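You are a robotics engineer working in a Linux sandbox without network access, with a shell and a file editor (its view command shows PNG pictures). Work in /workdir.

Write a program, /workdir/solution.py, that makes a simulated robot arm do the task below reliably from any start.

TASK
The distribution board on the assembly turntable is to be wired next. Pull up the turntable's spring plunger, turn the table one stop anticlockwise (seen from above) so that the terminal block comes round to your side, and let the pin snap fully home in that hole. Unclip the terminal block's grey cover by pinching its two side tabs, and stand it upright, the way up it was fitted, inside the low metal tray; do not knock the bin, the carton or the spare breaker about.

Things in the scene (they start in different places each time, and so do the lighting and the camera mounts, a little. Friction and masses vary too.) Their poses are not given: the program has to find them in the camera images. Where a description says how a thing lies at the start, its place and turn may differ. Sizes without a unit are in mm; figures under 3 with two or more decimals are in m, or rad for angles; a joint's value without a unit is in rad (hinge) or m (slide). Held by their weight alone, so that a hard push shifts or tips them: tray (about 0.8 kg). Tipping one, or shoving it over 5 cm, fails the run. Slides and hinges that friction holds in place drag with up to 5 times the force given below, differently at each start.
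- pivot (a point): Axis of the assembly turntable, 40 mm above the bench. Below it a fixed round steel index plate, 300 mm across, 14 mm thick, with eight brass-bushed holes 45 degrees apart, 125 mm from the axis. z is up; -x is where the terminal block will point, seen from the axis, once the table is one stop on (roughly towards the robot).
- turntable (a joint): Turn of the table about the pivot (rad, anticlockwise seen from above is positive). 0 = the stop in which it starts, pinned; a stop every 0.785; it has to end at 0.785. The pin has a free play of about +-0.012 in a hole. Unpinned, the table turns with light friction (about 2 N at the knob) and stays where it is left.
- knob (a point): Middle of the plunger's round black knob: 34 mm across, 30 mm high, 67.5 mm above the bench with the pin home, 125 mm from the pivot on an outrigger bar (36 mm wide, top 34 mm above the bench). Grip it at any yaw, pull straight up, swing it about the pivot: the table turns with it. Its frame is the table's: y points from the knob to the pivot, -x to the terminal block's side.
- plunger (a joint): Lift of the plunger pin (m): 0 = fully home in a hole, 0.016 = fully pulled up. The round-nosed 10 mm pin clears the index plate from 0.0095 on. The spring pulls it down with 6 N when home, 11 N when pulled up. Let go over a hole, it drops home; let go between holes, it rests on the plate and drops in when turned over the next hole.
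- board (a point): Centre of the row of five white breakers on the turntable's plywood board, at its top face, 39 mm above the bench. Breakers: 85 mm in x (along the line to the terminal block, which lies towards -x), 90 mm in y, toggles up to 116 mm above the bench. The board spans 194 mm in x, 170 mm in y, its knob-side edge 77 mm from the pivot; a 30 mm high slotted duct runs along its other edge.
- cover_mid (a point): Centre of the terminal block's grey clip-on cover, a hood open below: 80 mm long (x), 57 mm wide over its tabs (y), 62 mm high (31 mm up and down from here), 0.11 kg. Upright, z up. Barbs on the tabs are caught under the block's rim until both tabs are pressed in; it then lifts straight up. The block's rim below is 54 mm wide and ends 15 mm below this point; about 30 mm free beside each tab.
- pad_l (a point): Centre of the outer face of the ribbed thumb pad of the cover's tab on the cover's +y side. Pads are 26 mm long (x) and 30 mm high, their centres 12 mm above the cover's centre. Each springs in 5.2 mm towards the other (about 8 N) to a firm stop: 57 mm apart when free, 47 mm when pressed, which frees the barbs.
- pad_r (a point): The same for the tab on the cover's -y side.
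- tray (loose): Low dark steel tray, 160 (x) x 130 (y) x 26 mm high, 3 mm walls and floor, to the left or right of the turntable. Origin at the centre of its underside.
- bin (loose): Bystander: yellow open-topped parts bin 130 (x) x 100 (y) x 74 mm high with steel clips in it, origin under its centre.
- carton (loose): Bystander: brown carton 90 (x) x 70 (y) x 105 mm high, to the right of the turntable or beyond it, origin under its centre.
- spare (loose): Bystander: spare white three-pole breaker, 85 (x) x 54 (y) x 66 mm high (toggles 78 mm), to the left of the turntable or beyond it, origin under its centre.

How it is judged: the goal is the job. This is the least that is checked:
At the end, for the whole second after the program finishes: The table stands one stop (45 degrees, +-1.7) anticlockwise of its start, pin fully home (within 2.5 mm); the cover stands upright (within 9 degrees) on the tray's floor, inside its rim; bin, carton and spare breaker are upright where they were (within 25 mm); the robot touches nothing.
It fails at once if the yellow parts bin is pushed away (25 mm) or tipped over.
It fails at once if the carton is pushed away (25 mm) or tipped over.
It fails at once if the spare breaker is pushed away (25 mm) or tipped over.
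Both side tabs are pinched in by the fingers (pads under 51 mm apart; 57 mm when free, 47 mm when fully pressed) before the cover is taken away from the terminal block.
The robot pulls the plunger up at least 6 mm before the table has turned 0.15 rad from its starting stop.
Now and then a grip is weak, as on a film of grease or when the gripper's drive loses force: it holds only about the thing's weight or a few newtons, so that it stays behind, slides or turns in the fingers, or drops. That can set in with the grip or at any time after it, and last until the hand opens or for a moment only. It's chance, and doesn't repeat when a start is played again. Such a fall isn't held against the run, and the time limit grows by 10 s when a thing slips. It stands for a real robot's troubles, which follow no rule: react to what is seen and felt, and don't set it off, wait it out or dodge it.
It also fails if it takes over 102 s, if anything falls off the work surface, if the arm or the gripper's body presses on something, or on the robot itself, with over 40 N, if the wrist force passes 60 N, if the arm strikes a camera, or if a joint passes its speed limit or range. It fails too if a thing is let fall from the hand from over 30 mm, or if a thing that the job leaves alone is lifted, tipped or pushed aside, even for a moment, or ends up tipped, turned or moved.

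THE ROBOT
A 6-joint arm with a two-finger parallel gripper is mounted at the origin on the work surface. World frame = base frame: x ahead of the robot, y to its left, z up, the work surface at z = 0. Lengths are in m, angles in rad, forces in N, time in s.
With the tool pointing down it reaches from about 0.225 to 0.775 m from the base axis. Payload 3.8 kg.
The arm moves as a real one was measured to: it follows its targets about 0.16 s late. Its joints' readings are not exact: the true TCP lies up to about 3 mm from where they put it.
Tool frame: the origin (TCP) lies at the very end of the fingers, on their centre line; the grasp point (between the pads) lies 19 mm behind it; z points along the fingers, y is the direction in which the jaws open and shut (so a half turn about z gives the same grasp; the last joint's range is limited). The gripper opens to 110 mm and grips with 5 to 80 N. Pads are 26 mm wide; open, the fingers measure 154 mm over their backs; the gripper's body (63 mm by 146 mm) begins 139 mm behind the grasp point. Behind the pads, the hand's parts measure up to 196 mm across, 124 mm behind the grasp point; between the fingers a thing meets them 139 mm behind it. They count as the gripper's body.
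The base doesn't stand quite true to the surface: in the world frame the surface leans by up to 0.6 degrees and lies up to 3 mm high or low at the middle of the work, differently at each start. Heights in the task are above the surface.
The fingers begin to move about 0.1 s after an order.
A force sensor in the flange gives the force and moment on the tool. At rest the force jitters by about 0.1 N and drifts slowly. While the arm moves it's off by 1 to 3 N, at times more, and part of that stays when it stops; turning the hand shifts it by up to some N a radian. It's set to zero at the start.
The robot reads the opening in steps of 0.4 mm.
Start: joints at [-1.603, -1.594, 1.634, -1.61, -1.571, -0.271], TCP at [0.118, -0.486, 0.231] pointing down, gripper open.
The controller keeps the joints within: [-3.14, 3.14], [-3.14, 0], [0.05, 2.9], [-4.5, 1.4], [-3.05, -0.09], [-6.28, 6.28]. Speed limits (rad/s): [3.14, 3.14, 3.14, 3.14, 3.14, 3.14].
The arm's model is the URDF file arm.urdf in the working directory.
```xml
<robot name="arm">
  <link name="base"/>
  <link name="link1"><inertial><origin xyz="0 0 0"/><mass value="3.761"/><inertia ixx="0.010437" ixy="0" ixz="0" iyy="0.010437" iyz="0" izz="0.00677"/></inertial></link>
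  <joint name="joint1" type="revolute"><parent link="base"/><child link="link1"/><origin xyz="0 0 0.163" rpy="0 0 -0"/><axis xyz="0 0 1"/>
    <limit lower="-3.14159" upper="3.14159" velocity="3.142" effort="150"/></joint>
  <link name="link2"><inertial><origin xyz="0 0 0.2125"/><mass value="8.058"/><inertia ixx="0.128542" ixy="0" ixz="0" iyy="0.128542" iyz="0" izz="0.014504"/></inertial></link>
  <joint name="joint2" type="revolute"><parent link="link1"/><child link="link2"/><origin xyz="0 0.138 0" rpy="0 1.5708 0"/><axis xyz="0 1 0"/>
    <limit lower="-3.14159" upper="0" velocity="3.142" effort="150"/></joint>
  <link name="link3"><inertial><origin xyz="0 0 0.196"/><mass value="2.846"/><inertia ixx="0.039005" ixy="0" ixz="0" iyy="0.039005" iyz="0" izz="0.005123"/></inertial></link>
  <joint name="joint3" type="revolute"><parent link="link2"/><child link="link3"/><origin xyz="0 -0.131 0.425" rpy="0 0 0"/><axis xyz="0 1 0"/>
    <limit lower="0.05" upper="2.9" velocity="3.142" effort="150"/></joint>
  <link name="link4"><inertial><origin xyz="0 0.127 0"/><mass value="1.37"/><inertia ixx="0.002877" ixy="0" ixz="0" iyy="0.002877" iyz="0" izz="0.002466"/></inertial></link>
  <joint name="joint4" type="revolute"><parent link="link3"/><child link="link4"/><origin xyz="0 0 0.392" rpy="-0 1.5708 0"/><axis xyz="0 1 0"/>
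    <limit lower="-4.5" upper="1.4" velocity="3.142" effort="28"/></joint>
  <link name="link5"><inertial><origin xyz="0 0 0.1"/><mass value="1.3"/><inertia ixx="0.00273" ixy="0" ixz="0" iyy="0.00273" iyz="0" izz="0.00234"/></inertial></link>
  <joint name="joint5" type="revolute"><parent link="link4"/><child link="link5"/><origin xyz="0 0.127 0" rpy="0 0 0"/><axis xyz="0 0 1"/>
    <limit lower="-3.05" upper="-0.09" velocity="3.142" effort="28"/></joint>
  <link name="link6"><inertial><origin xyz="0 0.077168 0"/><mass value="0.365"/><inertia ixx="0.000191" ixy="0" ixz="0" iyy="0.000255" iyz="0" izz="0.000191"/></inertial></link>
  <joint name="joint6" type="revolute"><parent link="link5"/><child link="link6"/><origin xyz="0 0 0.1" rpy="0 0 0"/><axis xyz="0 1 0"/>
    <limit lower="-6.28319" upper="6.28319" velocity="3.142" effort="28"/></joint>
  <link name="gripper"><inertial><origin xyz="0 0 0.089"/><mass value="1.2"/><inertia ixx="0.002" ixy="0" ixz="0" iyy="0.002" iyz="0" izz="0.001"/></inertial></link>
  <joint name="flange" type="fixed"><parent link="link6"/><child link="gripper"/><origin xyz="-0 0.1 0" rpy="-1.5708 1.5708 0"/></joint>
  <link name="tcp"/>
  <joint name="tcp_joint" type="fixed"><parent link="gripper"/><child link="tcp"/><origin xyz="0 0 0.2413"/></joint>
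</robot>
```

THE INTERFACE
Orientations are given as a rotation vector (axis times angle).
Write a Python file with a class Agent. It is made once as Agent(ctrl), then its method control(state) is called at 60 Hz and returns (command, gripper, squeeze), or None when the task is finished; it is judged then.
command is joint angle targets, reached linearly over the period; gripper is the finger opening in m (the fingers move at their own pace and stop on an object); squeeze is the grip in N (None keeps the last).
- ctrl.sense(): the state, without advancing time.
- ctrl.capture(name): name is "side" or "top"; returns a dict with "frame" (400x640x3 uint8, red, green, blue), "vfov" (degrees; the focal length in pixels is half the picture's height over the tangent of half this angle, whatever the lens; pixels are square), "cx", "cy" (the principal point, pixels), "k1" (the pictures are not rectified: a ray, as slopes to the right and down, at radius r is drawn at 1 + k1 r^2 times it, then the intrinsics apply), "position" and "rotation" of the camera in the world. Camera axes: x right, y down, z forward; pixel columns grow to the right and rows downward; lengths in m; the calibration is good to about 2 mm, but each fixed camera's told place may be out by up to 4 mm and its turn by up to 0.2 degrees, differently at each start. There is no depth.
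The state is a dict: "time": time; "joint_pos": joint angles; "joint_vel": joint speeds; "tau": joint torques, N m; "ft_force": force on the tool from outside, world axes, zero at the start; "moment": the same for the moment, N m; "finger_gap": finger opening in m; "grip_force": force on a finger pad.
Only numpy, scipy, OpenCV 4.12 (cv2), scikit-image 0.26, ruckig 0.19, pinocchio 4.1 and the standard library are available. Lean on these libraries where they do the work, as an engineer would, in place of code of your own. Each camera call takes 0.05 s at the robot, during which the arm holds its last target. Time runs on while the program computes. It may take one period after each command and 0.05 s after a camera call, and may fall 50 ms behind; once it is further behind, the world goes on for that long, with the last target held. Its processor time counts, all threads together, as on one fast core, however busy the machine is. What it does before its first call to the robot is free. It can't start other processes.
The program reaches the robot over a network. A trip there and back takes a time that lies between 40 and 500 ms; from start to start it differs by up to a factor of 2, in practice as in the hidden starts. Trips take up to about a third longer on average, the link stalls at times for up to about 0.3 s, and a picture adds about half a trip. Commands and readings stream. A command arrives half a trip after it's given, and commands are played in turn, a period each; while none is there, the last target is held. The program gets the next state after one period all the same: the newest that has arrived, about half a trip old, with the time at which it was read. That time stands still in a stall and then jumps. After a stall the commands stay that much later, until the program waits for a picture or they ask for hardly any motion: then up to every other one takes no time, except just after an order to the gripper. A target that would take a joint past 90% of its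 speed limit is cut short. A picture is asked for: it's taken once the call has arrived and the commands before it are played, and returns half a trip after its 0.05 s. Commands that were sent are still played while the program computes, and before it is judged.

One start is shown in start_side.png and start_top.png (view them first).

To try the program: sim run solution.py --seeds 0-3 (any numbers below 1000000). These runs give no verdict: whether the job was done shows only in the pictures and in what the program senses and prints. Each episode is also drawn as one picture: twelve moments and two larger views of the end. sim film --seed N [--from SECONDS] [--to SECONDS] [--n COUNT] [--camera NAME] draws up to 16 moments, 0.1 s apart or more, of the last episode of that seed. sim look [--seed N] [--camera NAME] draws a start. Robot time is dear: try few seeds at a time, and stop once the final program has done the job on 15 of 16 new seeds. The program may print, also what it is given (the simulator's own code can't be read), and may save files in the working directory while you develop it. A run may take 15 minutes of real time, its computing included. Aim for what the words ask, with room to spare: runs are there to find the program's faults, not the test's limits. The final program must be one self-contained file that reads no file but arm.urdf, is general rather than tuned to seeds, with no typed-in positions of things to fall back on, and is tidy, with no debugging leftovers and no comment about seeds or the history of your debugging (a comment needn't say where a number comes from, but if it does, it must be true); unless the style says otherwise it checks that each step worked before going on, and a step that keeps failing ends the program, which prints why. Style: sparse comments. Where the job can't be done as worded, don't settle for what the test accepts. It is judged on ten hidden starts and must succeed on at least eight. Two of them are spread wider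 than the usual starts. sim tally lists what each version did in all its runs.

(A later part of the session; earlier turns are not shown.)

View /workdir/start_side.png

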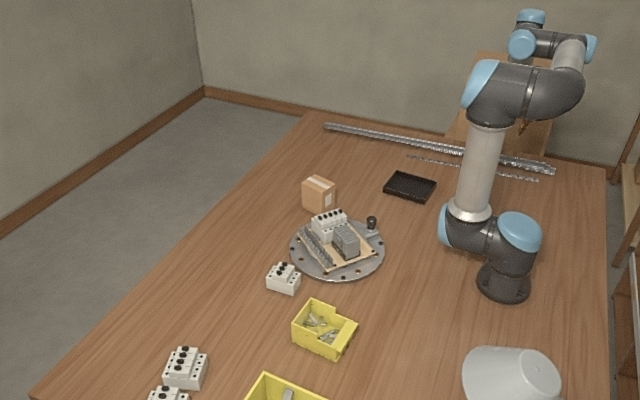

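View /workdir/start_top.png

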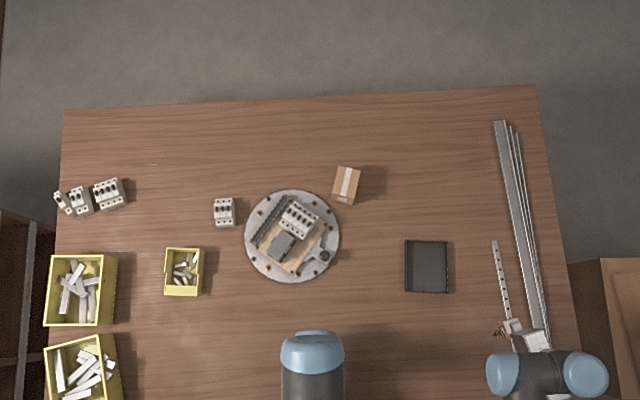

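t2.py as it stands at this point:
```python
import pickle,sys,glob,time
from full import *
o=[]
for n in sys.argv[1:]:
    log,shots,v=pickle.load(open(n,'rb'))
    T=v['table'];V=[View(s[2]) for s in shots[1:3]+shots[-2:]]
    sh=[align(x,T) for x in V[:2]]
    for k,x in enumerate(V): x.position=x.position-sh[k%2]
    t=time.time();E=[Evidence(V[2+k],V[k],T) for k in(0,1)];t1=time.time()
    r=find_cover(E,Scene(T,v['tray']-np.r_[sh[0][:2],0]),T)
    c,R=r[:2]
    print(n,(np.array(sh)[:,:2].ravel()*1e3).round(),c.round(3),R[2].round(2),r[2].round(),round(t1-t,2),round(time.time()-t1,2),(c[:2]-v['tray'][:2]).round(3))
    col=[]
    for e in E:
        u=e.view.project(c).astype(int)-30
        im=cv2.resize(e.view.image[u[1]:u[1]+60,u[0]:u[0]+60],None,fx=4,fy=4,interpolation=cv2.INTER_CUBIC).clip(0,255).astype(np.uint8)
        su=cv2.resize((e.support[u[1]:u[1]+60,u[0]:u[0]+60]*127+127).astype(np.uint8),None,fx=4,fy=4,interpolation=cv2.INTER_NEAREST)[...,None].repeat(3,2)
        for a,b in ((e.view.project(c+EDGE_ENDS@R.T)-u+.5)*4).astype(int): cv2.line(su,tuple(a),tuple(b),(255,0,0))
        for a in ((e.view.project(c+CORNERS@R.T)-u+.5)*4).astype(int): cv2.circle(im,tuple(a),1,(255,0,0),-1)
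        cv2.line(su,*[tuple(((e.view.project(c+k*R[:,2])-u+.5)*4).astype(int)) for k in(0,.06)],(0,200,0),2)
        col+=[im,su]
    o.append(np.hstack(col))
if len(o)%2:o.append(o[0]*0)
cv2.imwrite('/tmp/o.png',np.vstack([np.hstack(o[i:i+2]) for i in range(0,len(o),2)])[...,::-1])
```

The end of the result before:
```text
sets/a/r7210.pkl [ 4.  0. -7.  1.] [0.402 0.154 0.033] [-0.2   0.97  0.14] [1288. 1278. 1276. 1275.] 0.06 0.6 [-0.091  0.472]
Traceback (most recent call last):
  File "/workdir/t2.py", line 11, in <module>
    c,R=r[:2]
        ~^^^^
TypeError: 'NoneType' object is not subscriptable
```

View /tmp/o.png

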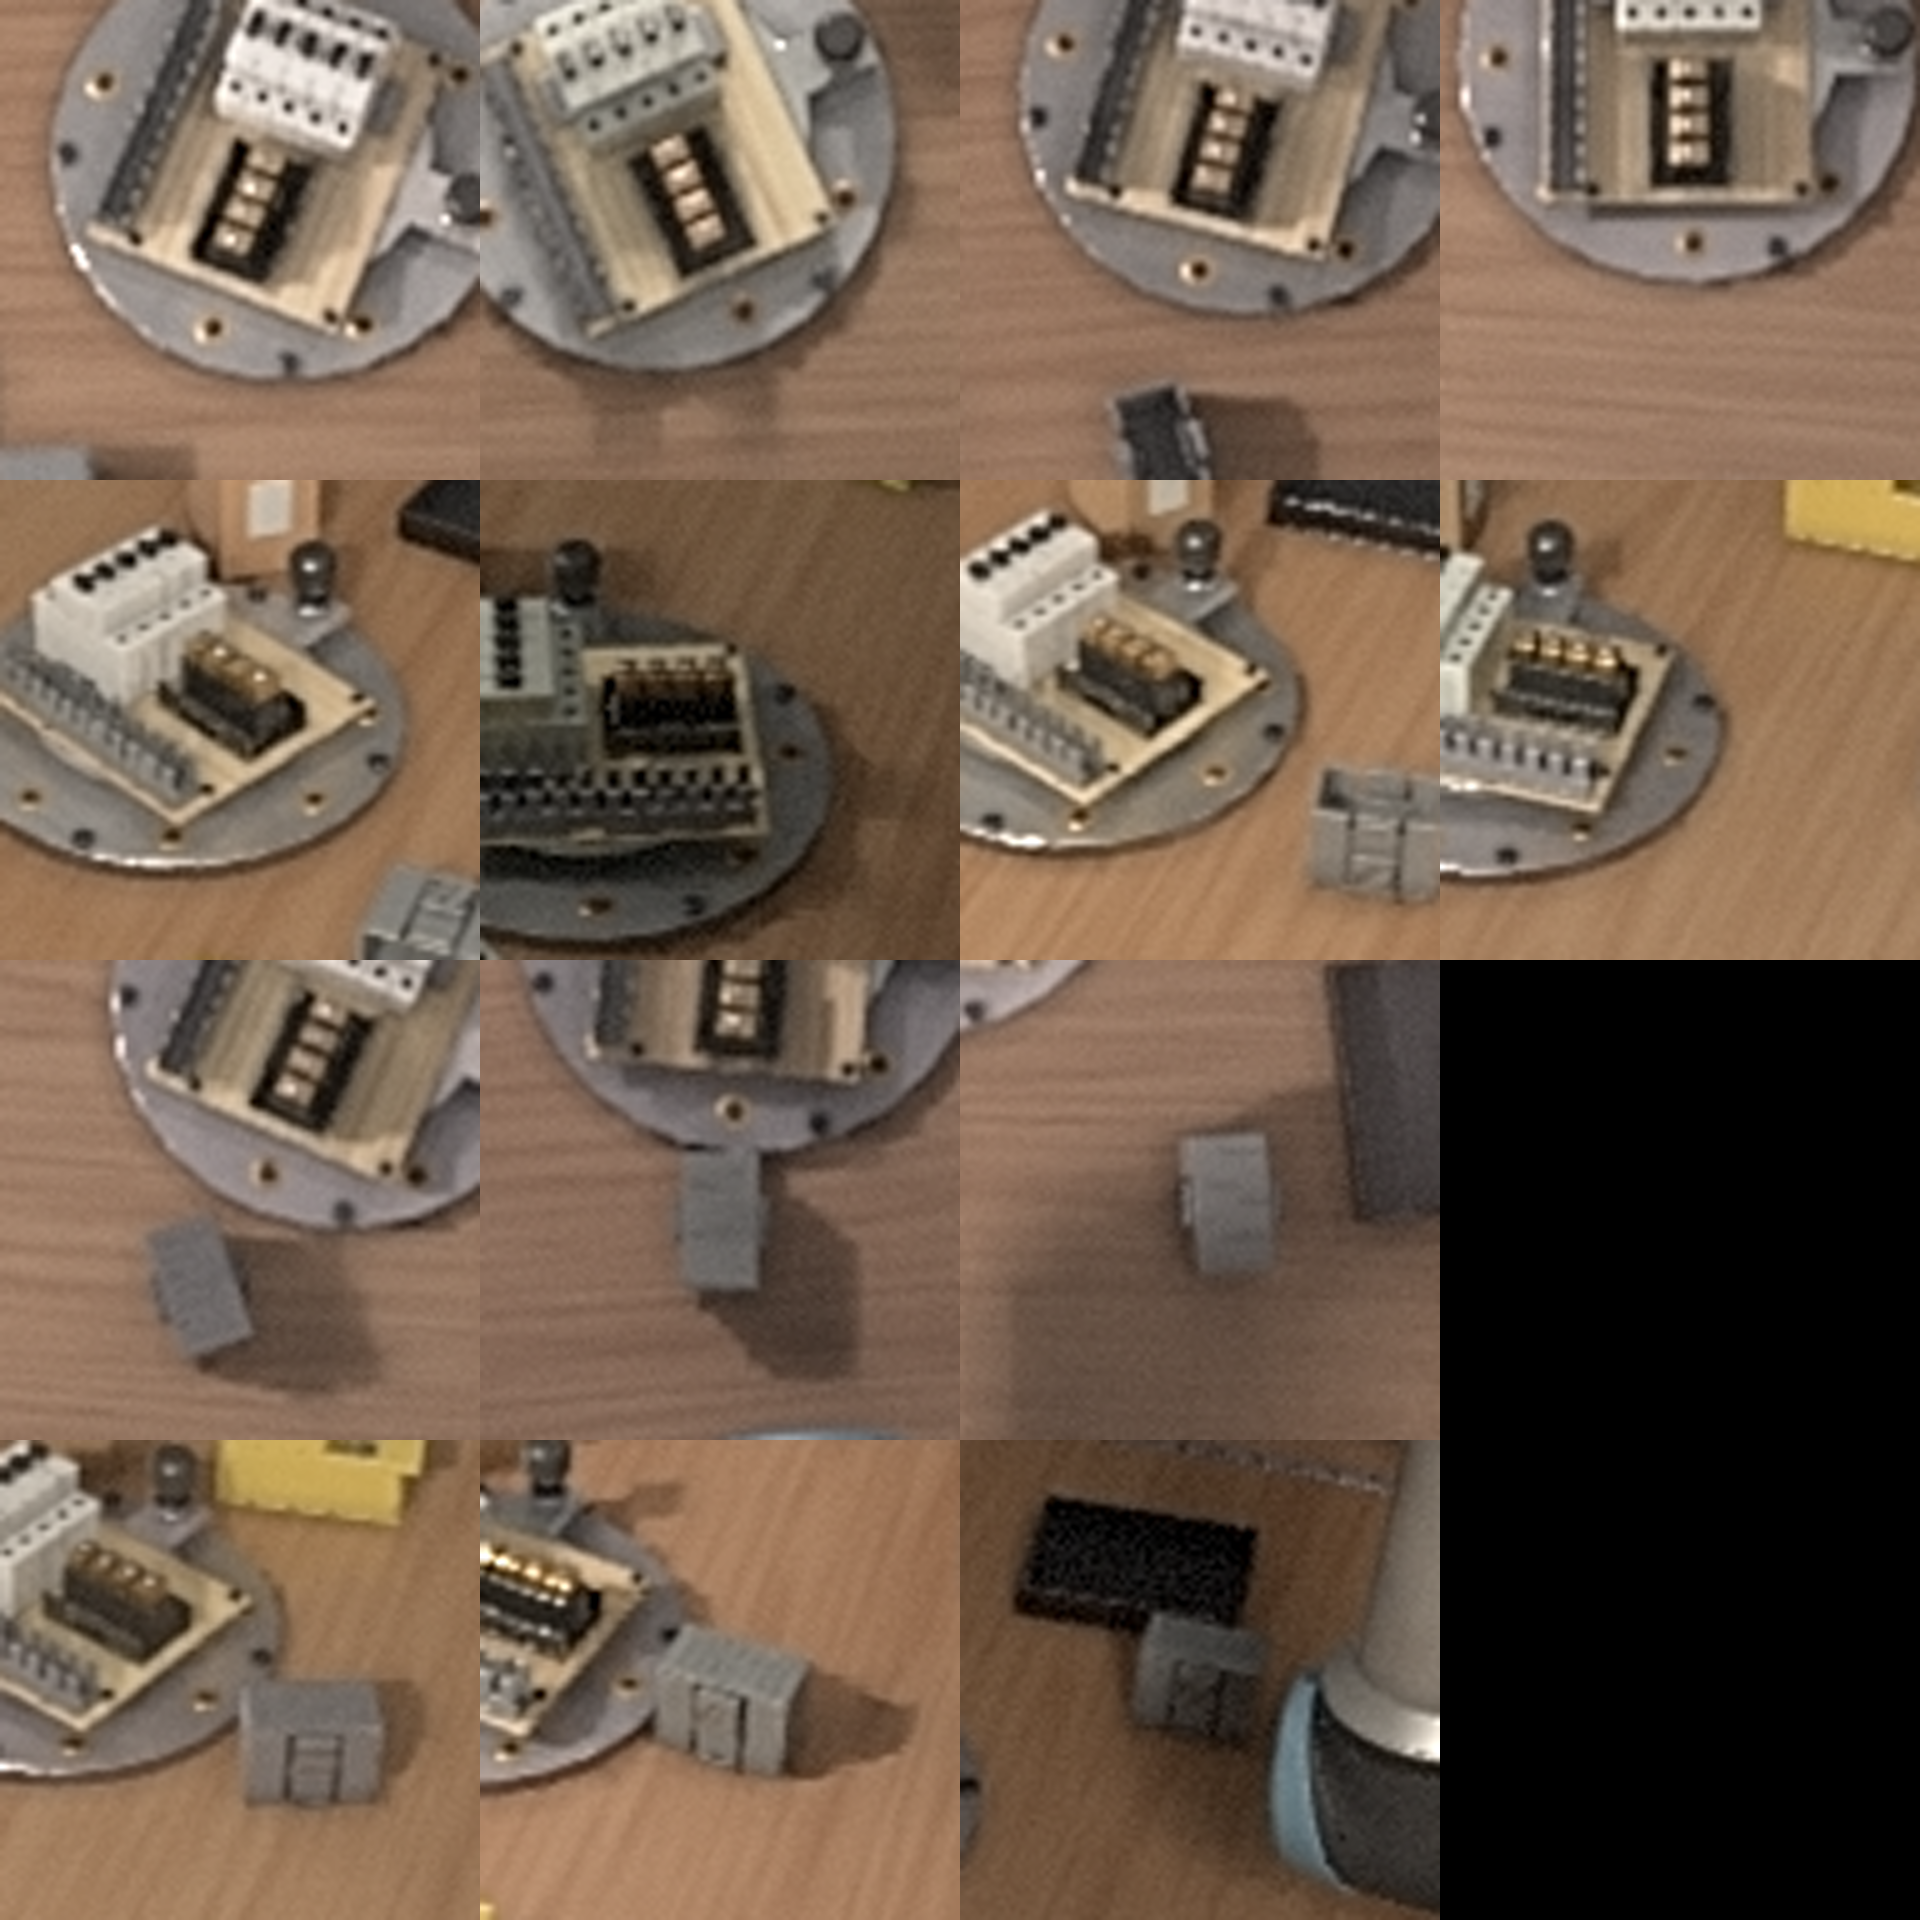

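```bash
cd /workdir; sed -i 's/^    c,R=r\[:2\]/    if r is None: print(n,"none"); continue\n    c,R=r[:2]/' t2.py; python t2.py sets/a/r{7210,85676,22979,25939,54239,46244,36481,53653,18776,41735,18968,62374}.pkl; sim film --seed 1 --from 35.4 --to 37 --n 16 --camera side
```

View /tmp/o.png

View /workdir/pics/film_33_1.png

```text
sets/a/r7210.pkl [ 4.  0. -7.  1.] [0.402 0.154 0.033] [-0.2   0.97  0.14] [1288. 1278. 1276. 1275.] 0.06 0.55 [-0.091  0.472]
sets/a/r85676.pkl none
sets/a/r22979.pkl [ 6. -1.  4.  2.] [0.422 0.082 0.031] [-0.07 -0.05  1.  ] [1022. 1022. 1021. 1019.] 0.05 0.57 [-0.126  0.388]
sets/a/r25939.pkl [ 0. -6.  0. -6.] [ 0.288 -0.046  0.028] [-0.02  0.01  1.  ] [1063. 1063. 1062. 1062.] 0.05 0.57 [-0.195 -0.454]
sets/a/r54239.pkl [-4. -3. -4.  1.] [0.378 0.015 0.033] [0.01 0.06 1.  ] [1007. 1007. 1007. 1007.] 0.05 0.59 [-0.011 -0.282]
sets/a/r46244.pkl [-2. -1. -1. -1.] [0.343 0.041 0.032] [-0.1   0.05  0.99] [1101. 1097. 1096. 1093.] 0.04 0.63 [-0.01   0.439]
sets/a/r36481.pkl [-1. -4.  2. -8.] [ 0.294 -0.245  0.039] [-0.02  0.22  0.97] [872. 872. 872. 872.] 0.05 0.64 [-0.077  0.144]
sets/a/r53653.pkl [-1. -3.  1. -5.] [0.457 0.363 0.038] [0.02 0.03 1.  ] [1634. 1631. 1631. 1629.] 0.05 0.65 [0.005 0.006]
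sets/a/r18776.pkl [ 0. -3. -3. -7.] [0.451 0.339 0.039] [0.02 0.01 1.  ] [1700. 1699. 1699. 1699.] 0.06 0.62 [0.004 0.005]
sets/a/r41735.pkl [ 5. -1. -3. 14.] [ 0.459 -0.352  0.032] [ 0.01  1.   -0.02] [1211. 1209. 1204. 1192.] 0.06 0.62 [0.006 0.003]
sets/a/r18968.pkl [-1. -1. -5.  5.] [0.402 0.404 0.04 ] [-0.03 -0.04  1.  ] [1585. 1585. 1584. 1584.] 0.05 0.64 [0.006 0.002]
sets/a/r62374.pkl [-7. -2. -1. -1.] [0.526 0.263 0.034] [0.07 0.   1.  ] [1311. 1310. 1294. 1293.] 0.05 0.65 [0.007 0.006]
picture: /workdir/pics/part_1_1.png
```

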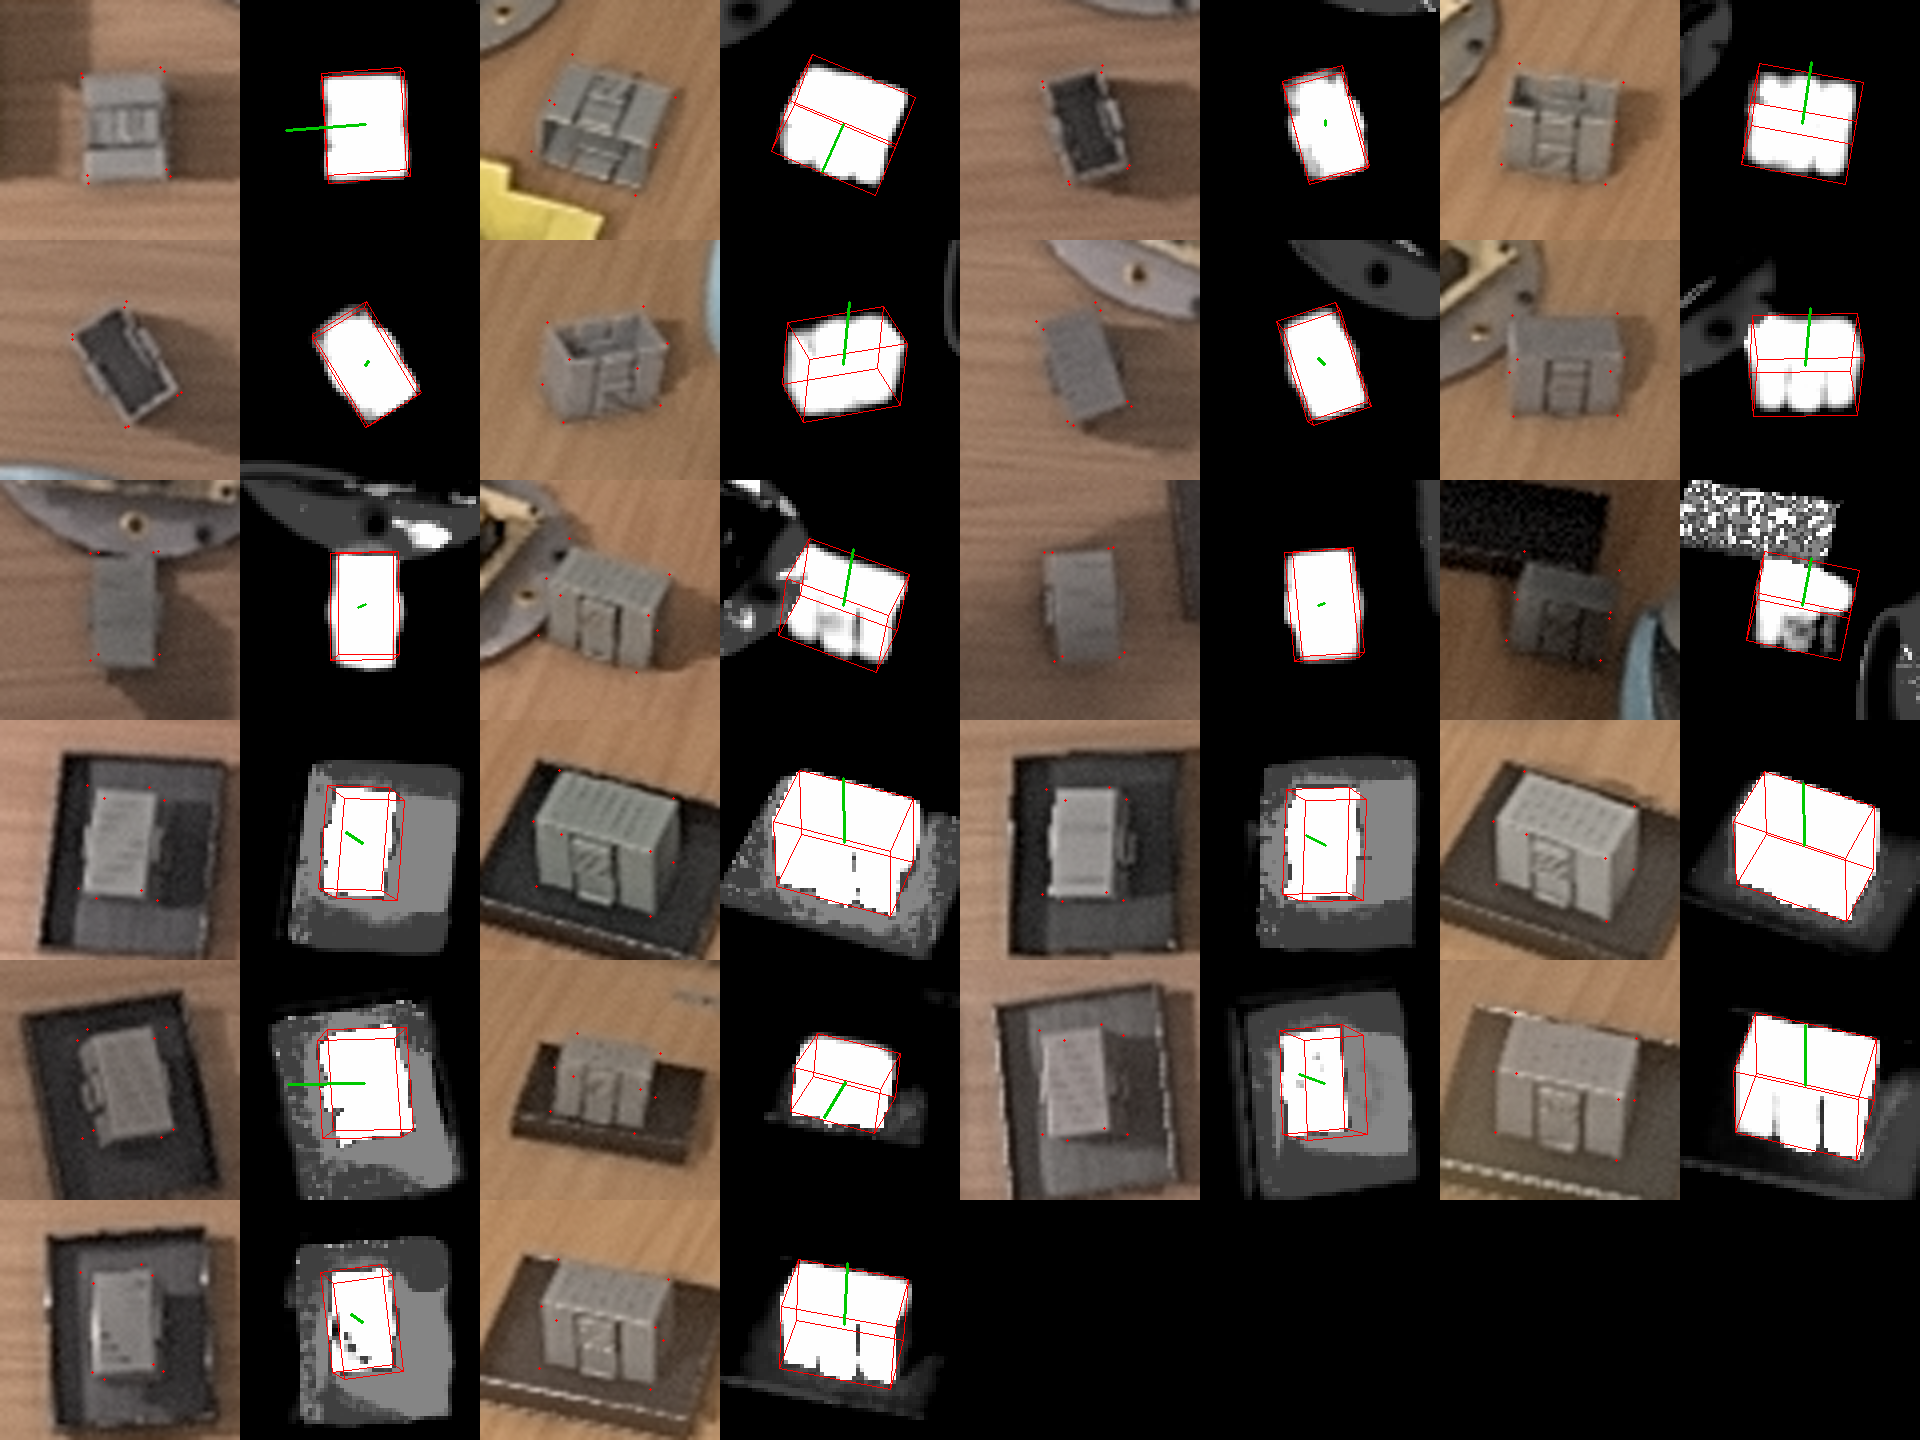

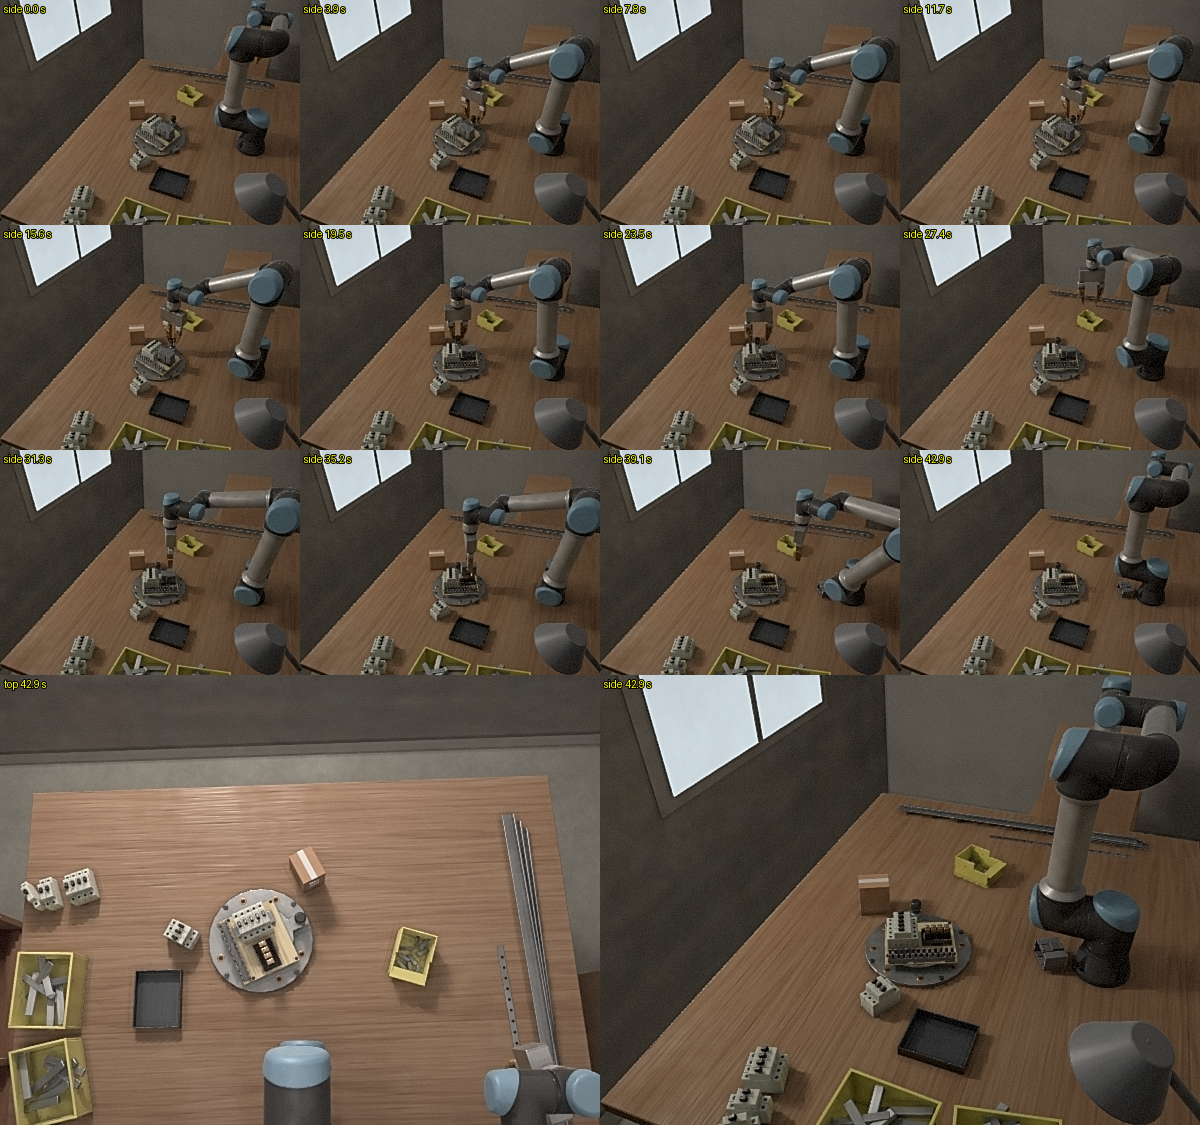

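```bash
cd /workdir; cat > t3.py <<'E'
import pickle,sys
from full import *
o=[]
for n in (53653,18776,18968,62374,54239,46244,22979,25939,7210):
    log,shots,v=pickle.load(open('sets/a/r%d.pkl'%n,'rb'))
    T=v['table'];V=[View(s[2]) for s in shots[1:3]+shots[-2:]]
    sh=[align(x,T) for x in V[:2]]
    for k,x in enumerate(V): x.position=x.position-sh[k%2]
    E=[Evidence(V[2+k],V[k],T) for k in(0,1)]
    c,R=find_cover(E,Scene(T,v['tray']),T)[:2]
    w=V[3] if n!=7210 else V[2]; s=np.sign((w.position-c)@R[:,1])
    X,Z=np.meshgrid(np.arange(-50,50,.25),-np.arange(-40,40,.25))
    P=c+np.stack([X,0*X+s*24,Z],-1)/1e3@R.T
    u=w.project(P).astype(np.float32); im=cv2.remap(w.image,u,None,cv2.INTER_CUBIC).clip(0,255).astype(np.uint8)
    cv2.rectangle(im,(40,36),(360,284),(255,0,0)); o.append(im)
cv2.imwrite('/tmp/o.png',np.vstack([np.hstack(o[i:i+3]) for i in (0,3,6)])[...,::-1])
E
python t3.py; python - <<'E'
import pickle,numpy as np
for n in (53653,18776,18968):
    log=pickle.load(open('/workdir/sets/a/r%d.pkl'%n,'rb'))[0]
    t=np.array([l[0]['time'] for l in log]);F=np.linalg.norm([l[0]['ft_force'] for l in log],axis=1)
    print([int(F[(t>=a)&(t<a+2)].max(initial=0)) for a in range(0,46,2)])
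E
```

View /tmp/o.png

```text
[6, 5, 38, 29, 17, 15, 17, 16, 27, 41, 31, 7, 4, 4, 9, 4, 4, 4, 6, 23, 6, 2, 0]
[10, 13, 33, 40, 16, 17, 15, 15, 14, 29, 45, 15, 12, 16, 10, 9, 10, 11, 10, 22, 14, 13, 0]
[3, 5, 32, 26, 36, 13, 12, 12, 11, 33, 37, 5, 5, 4, 3, 9, 4, 4, 3, 4, 23, 4, 4]
```

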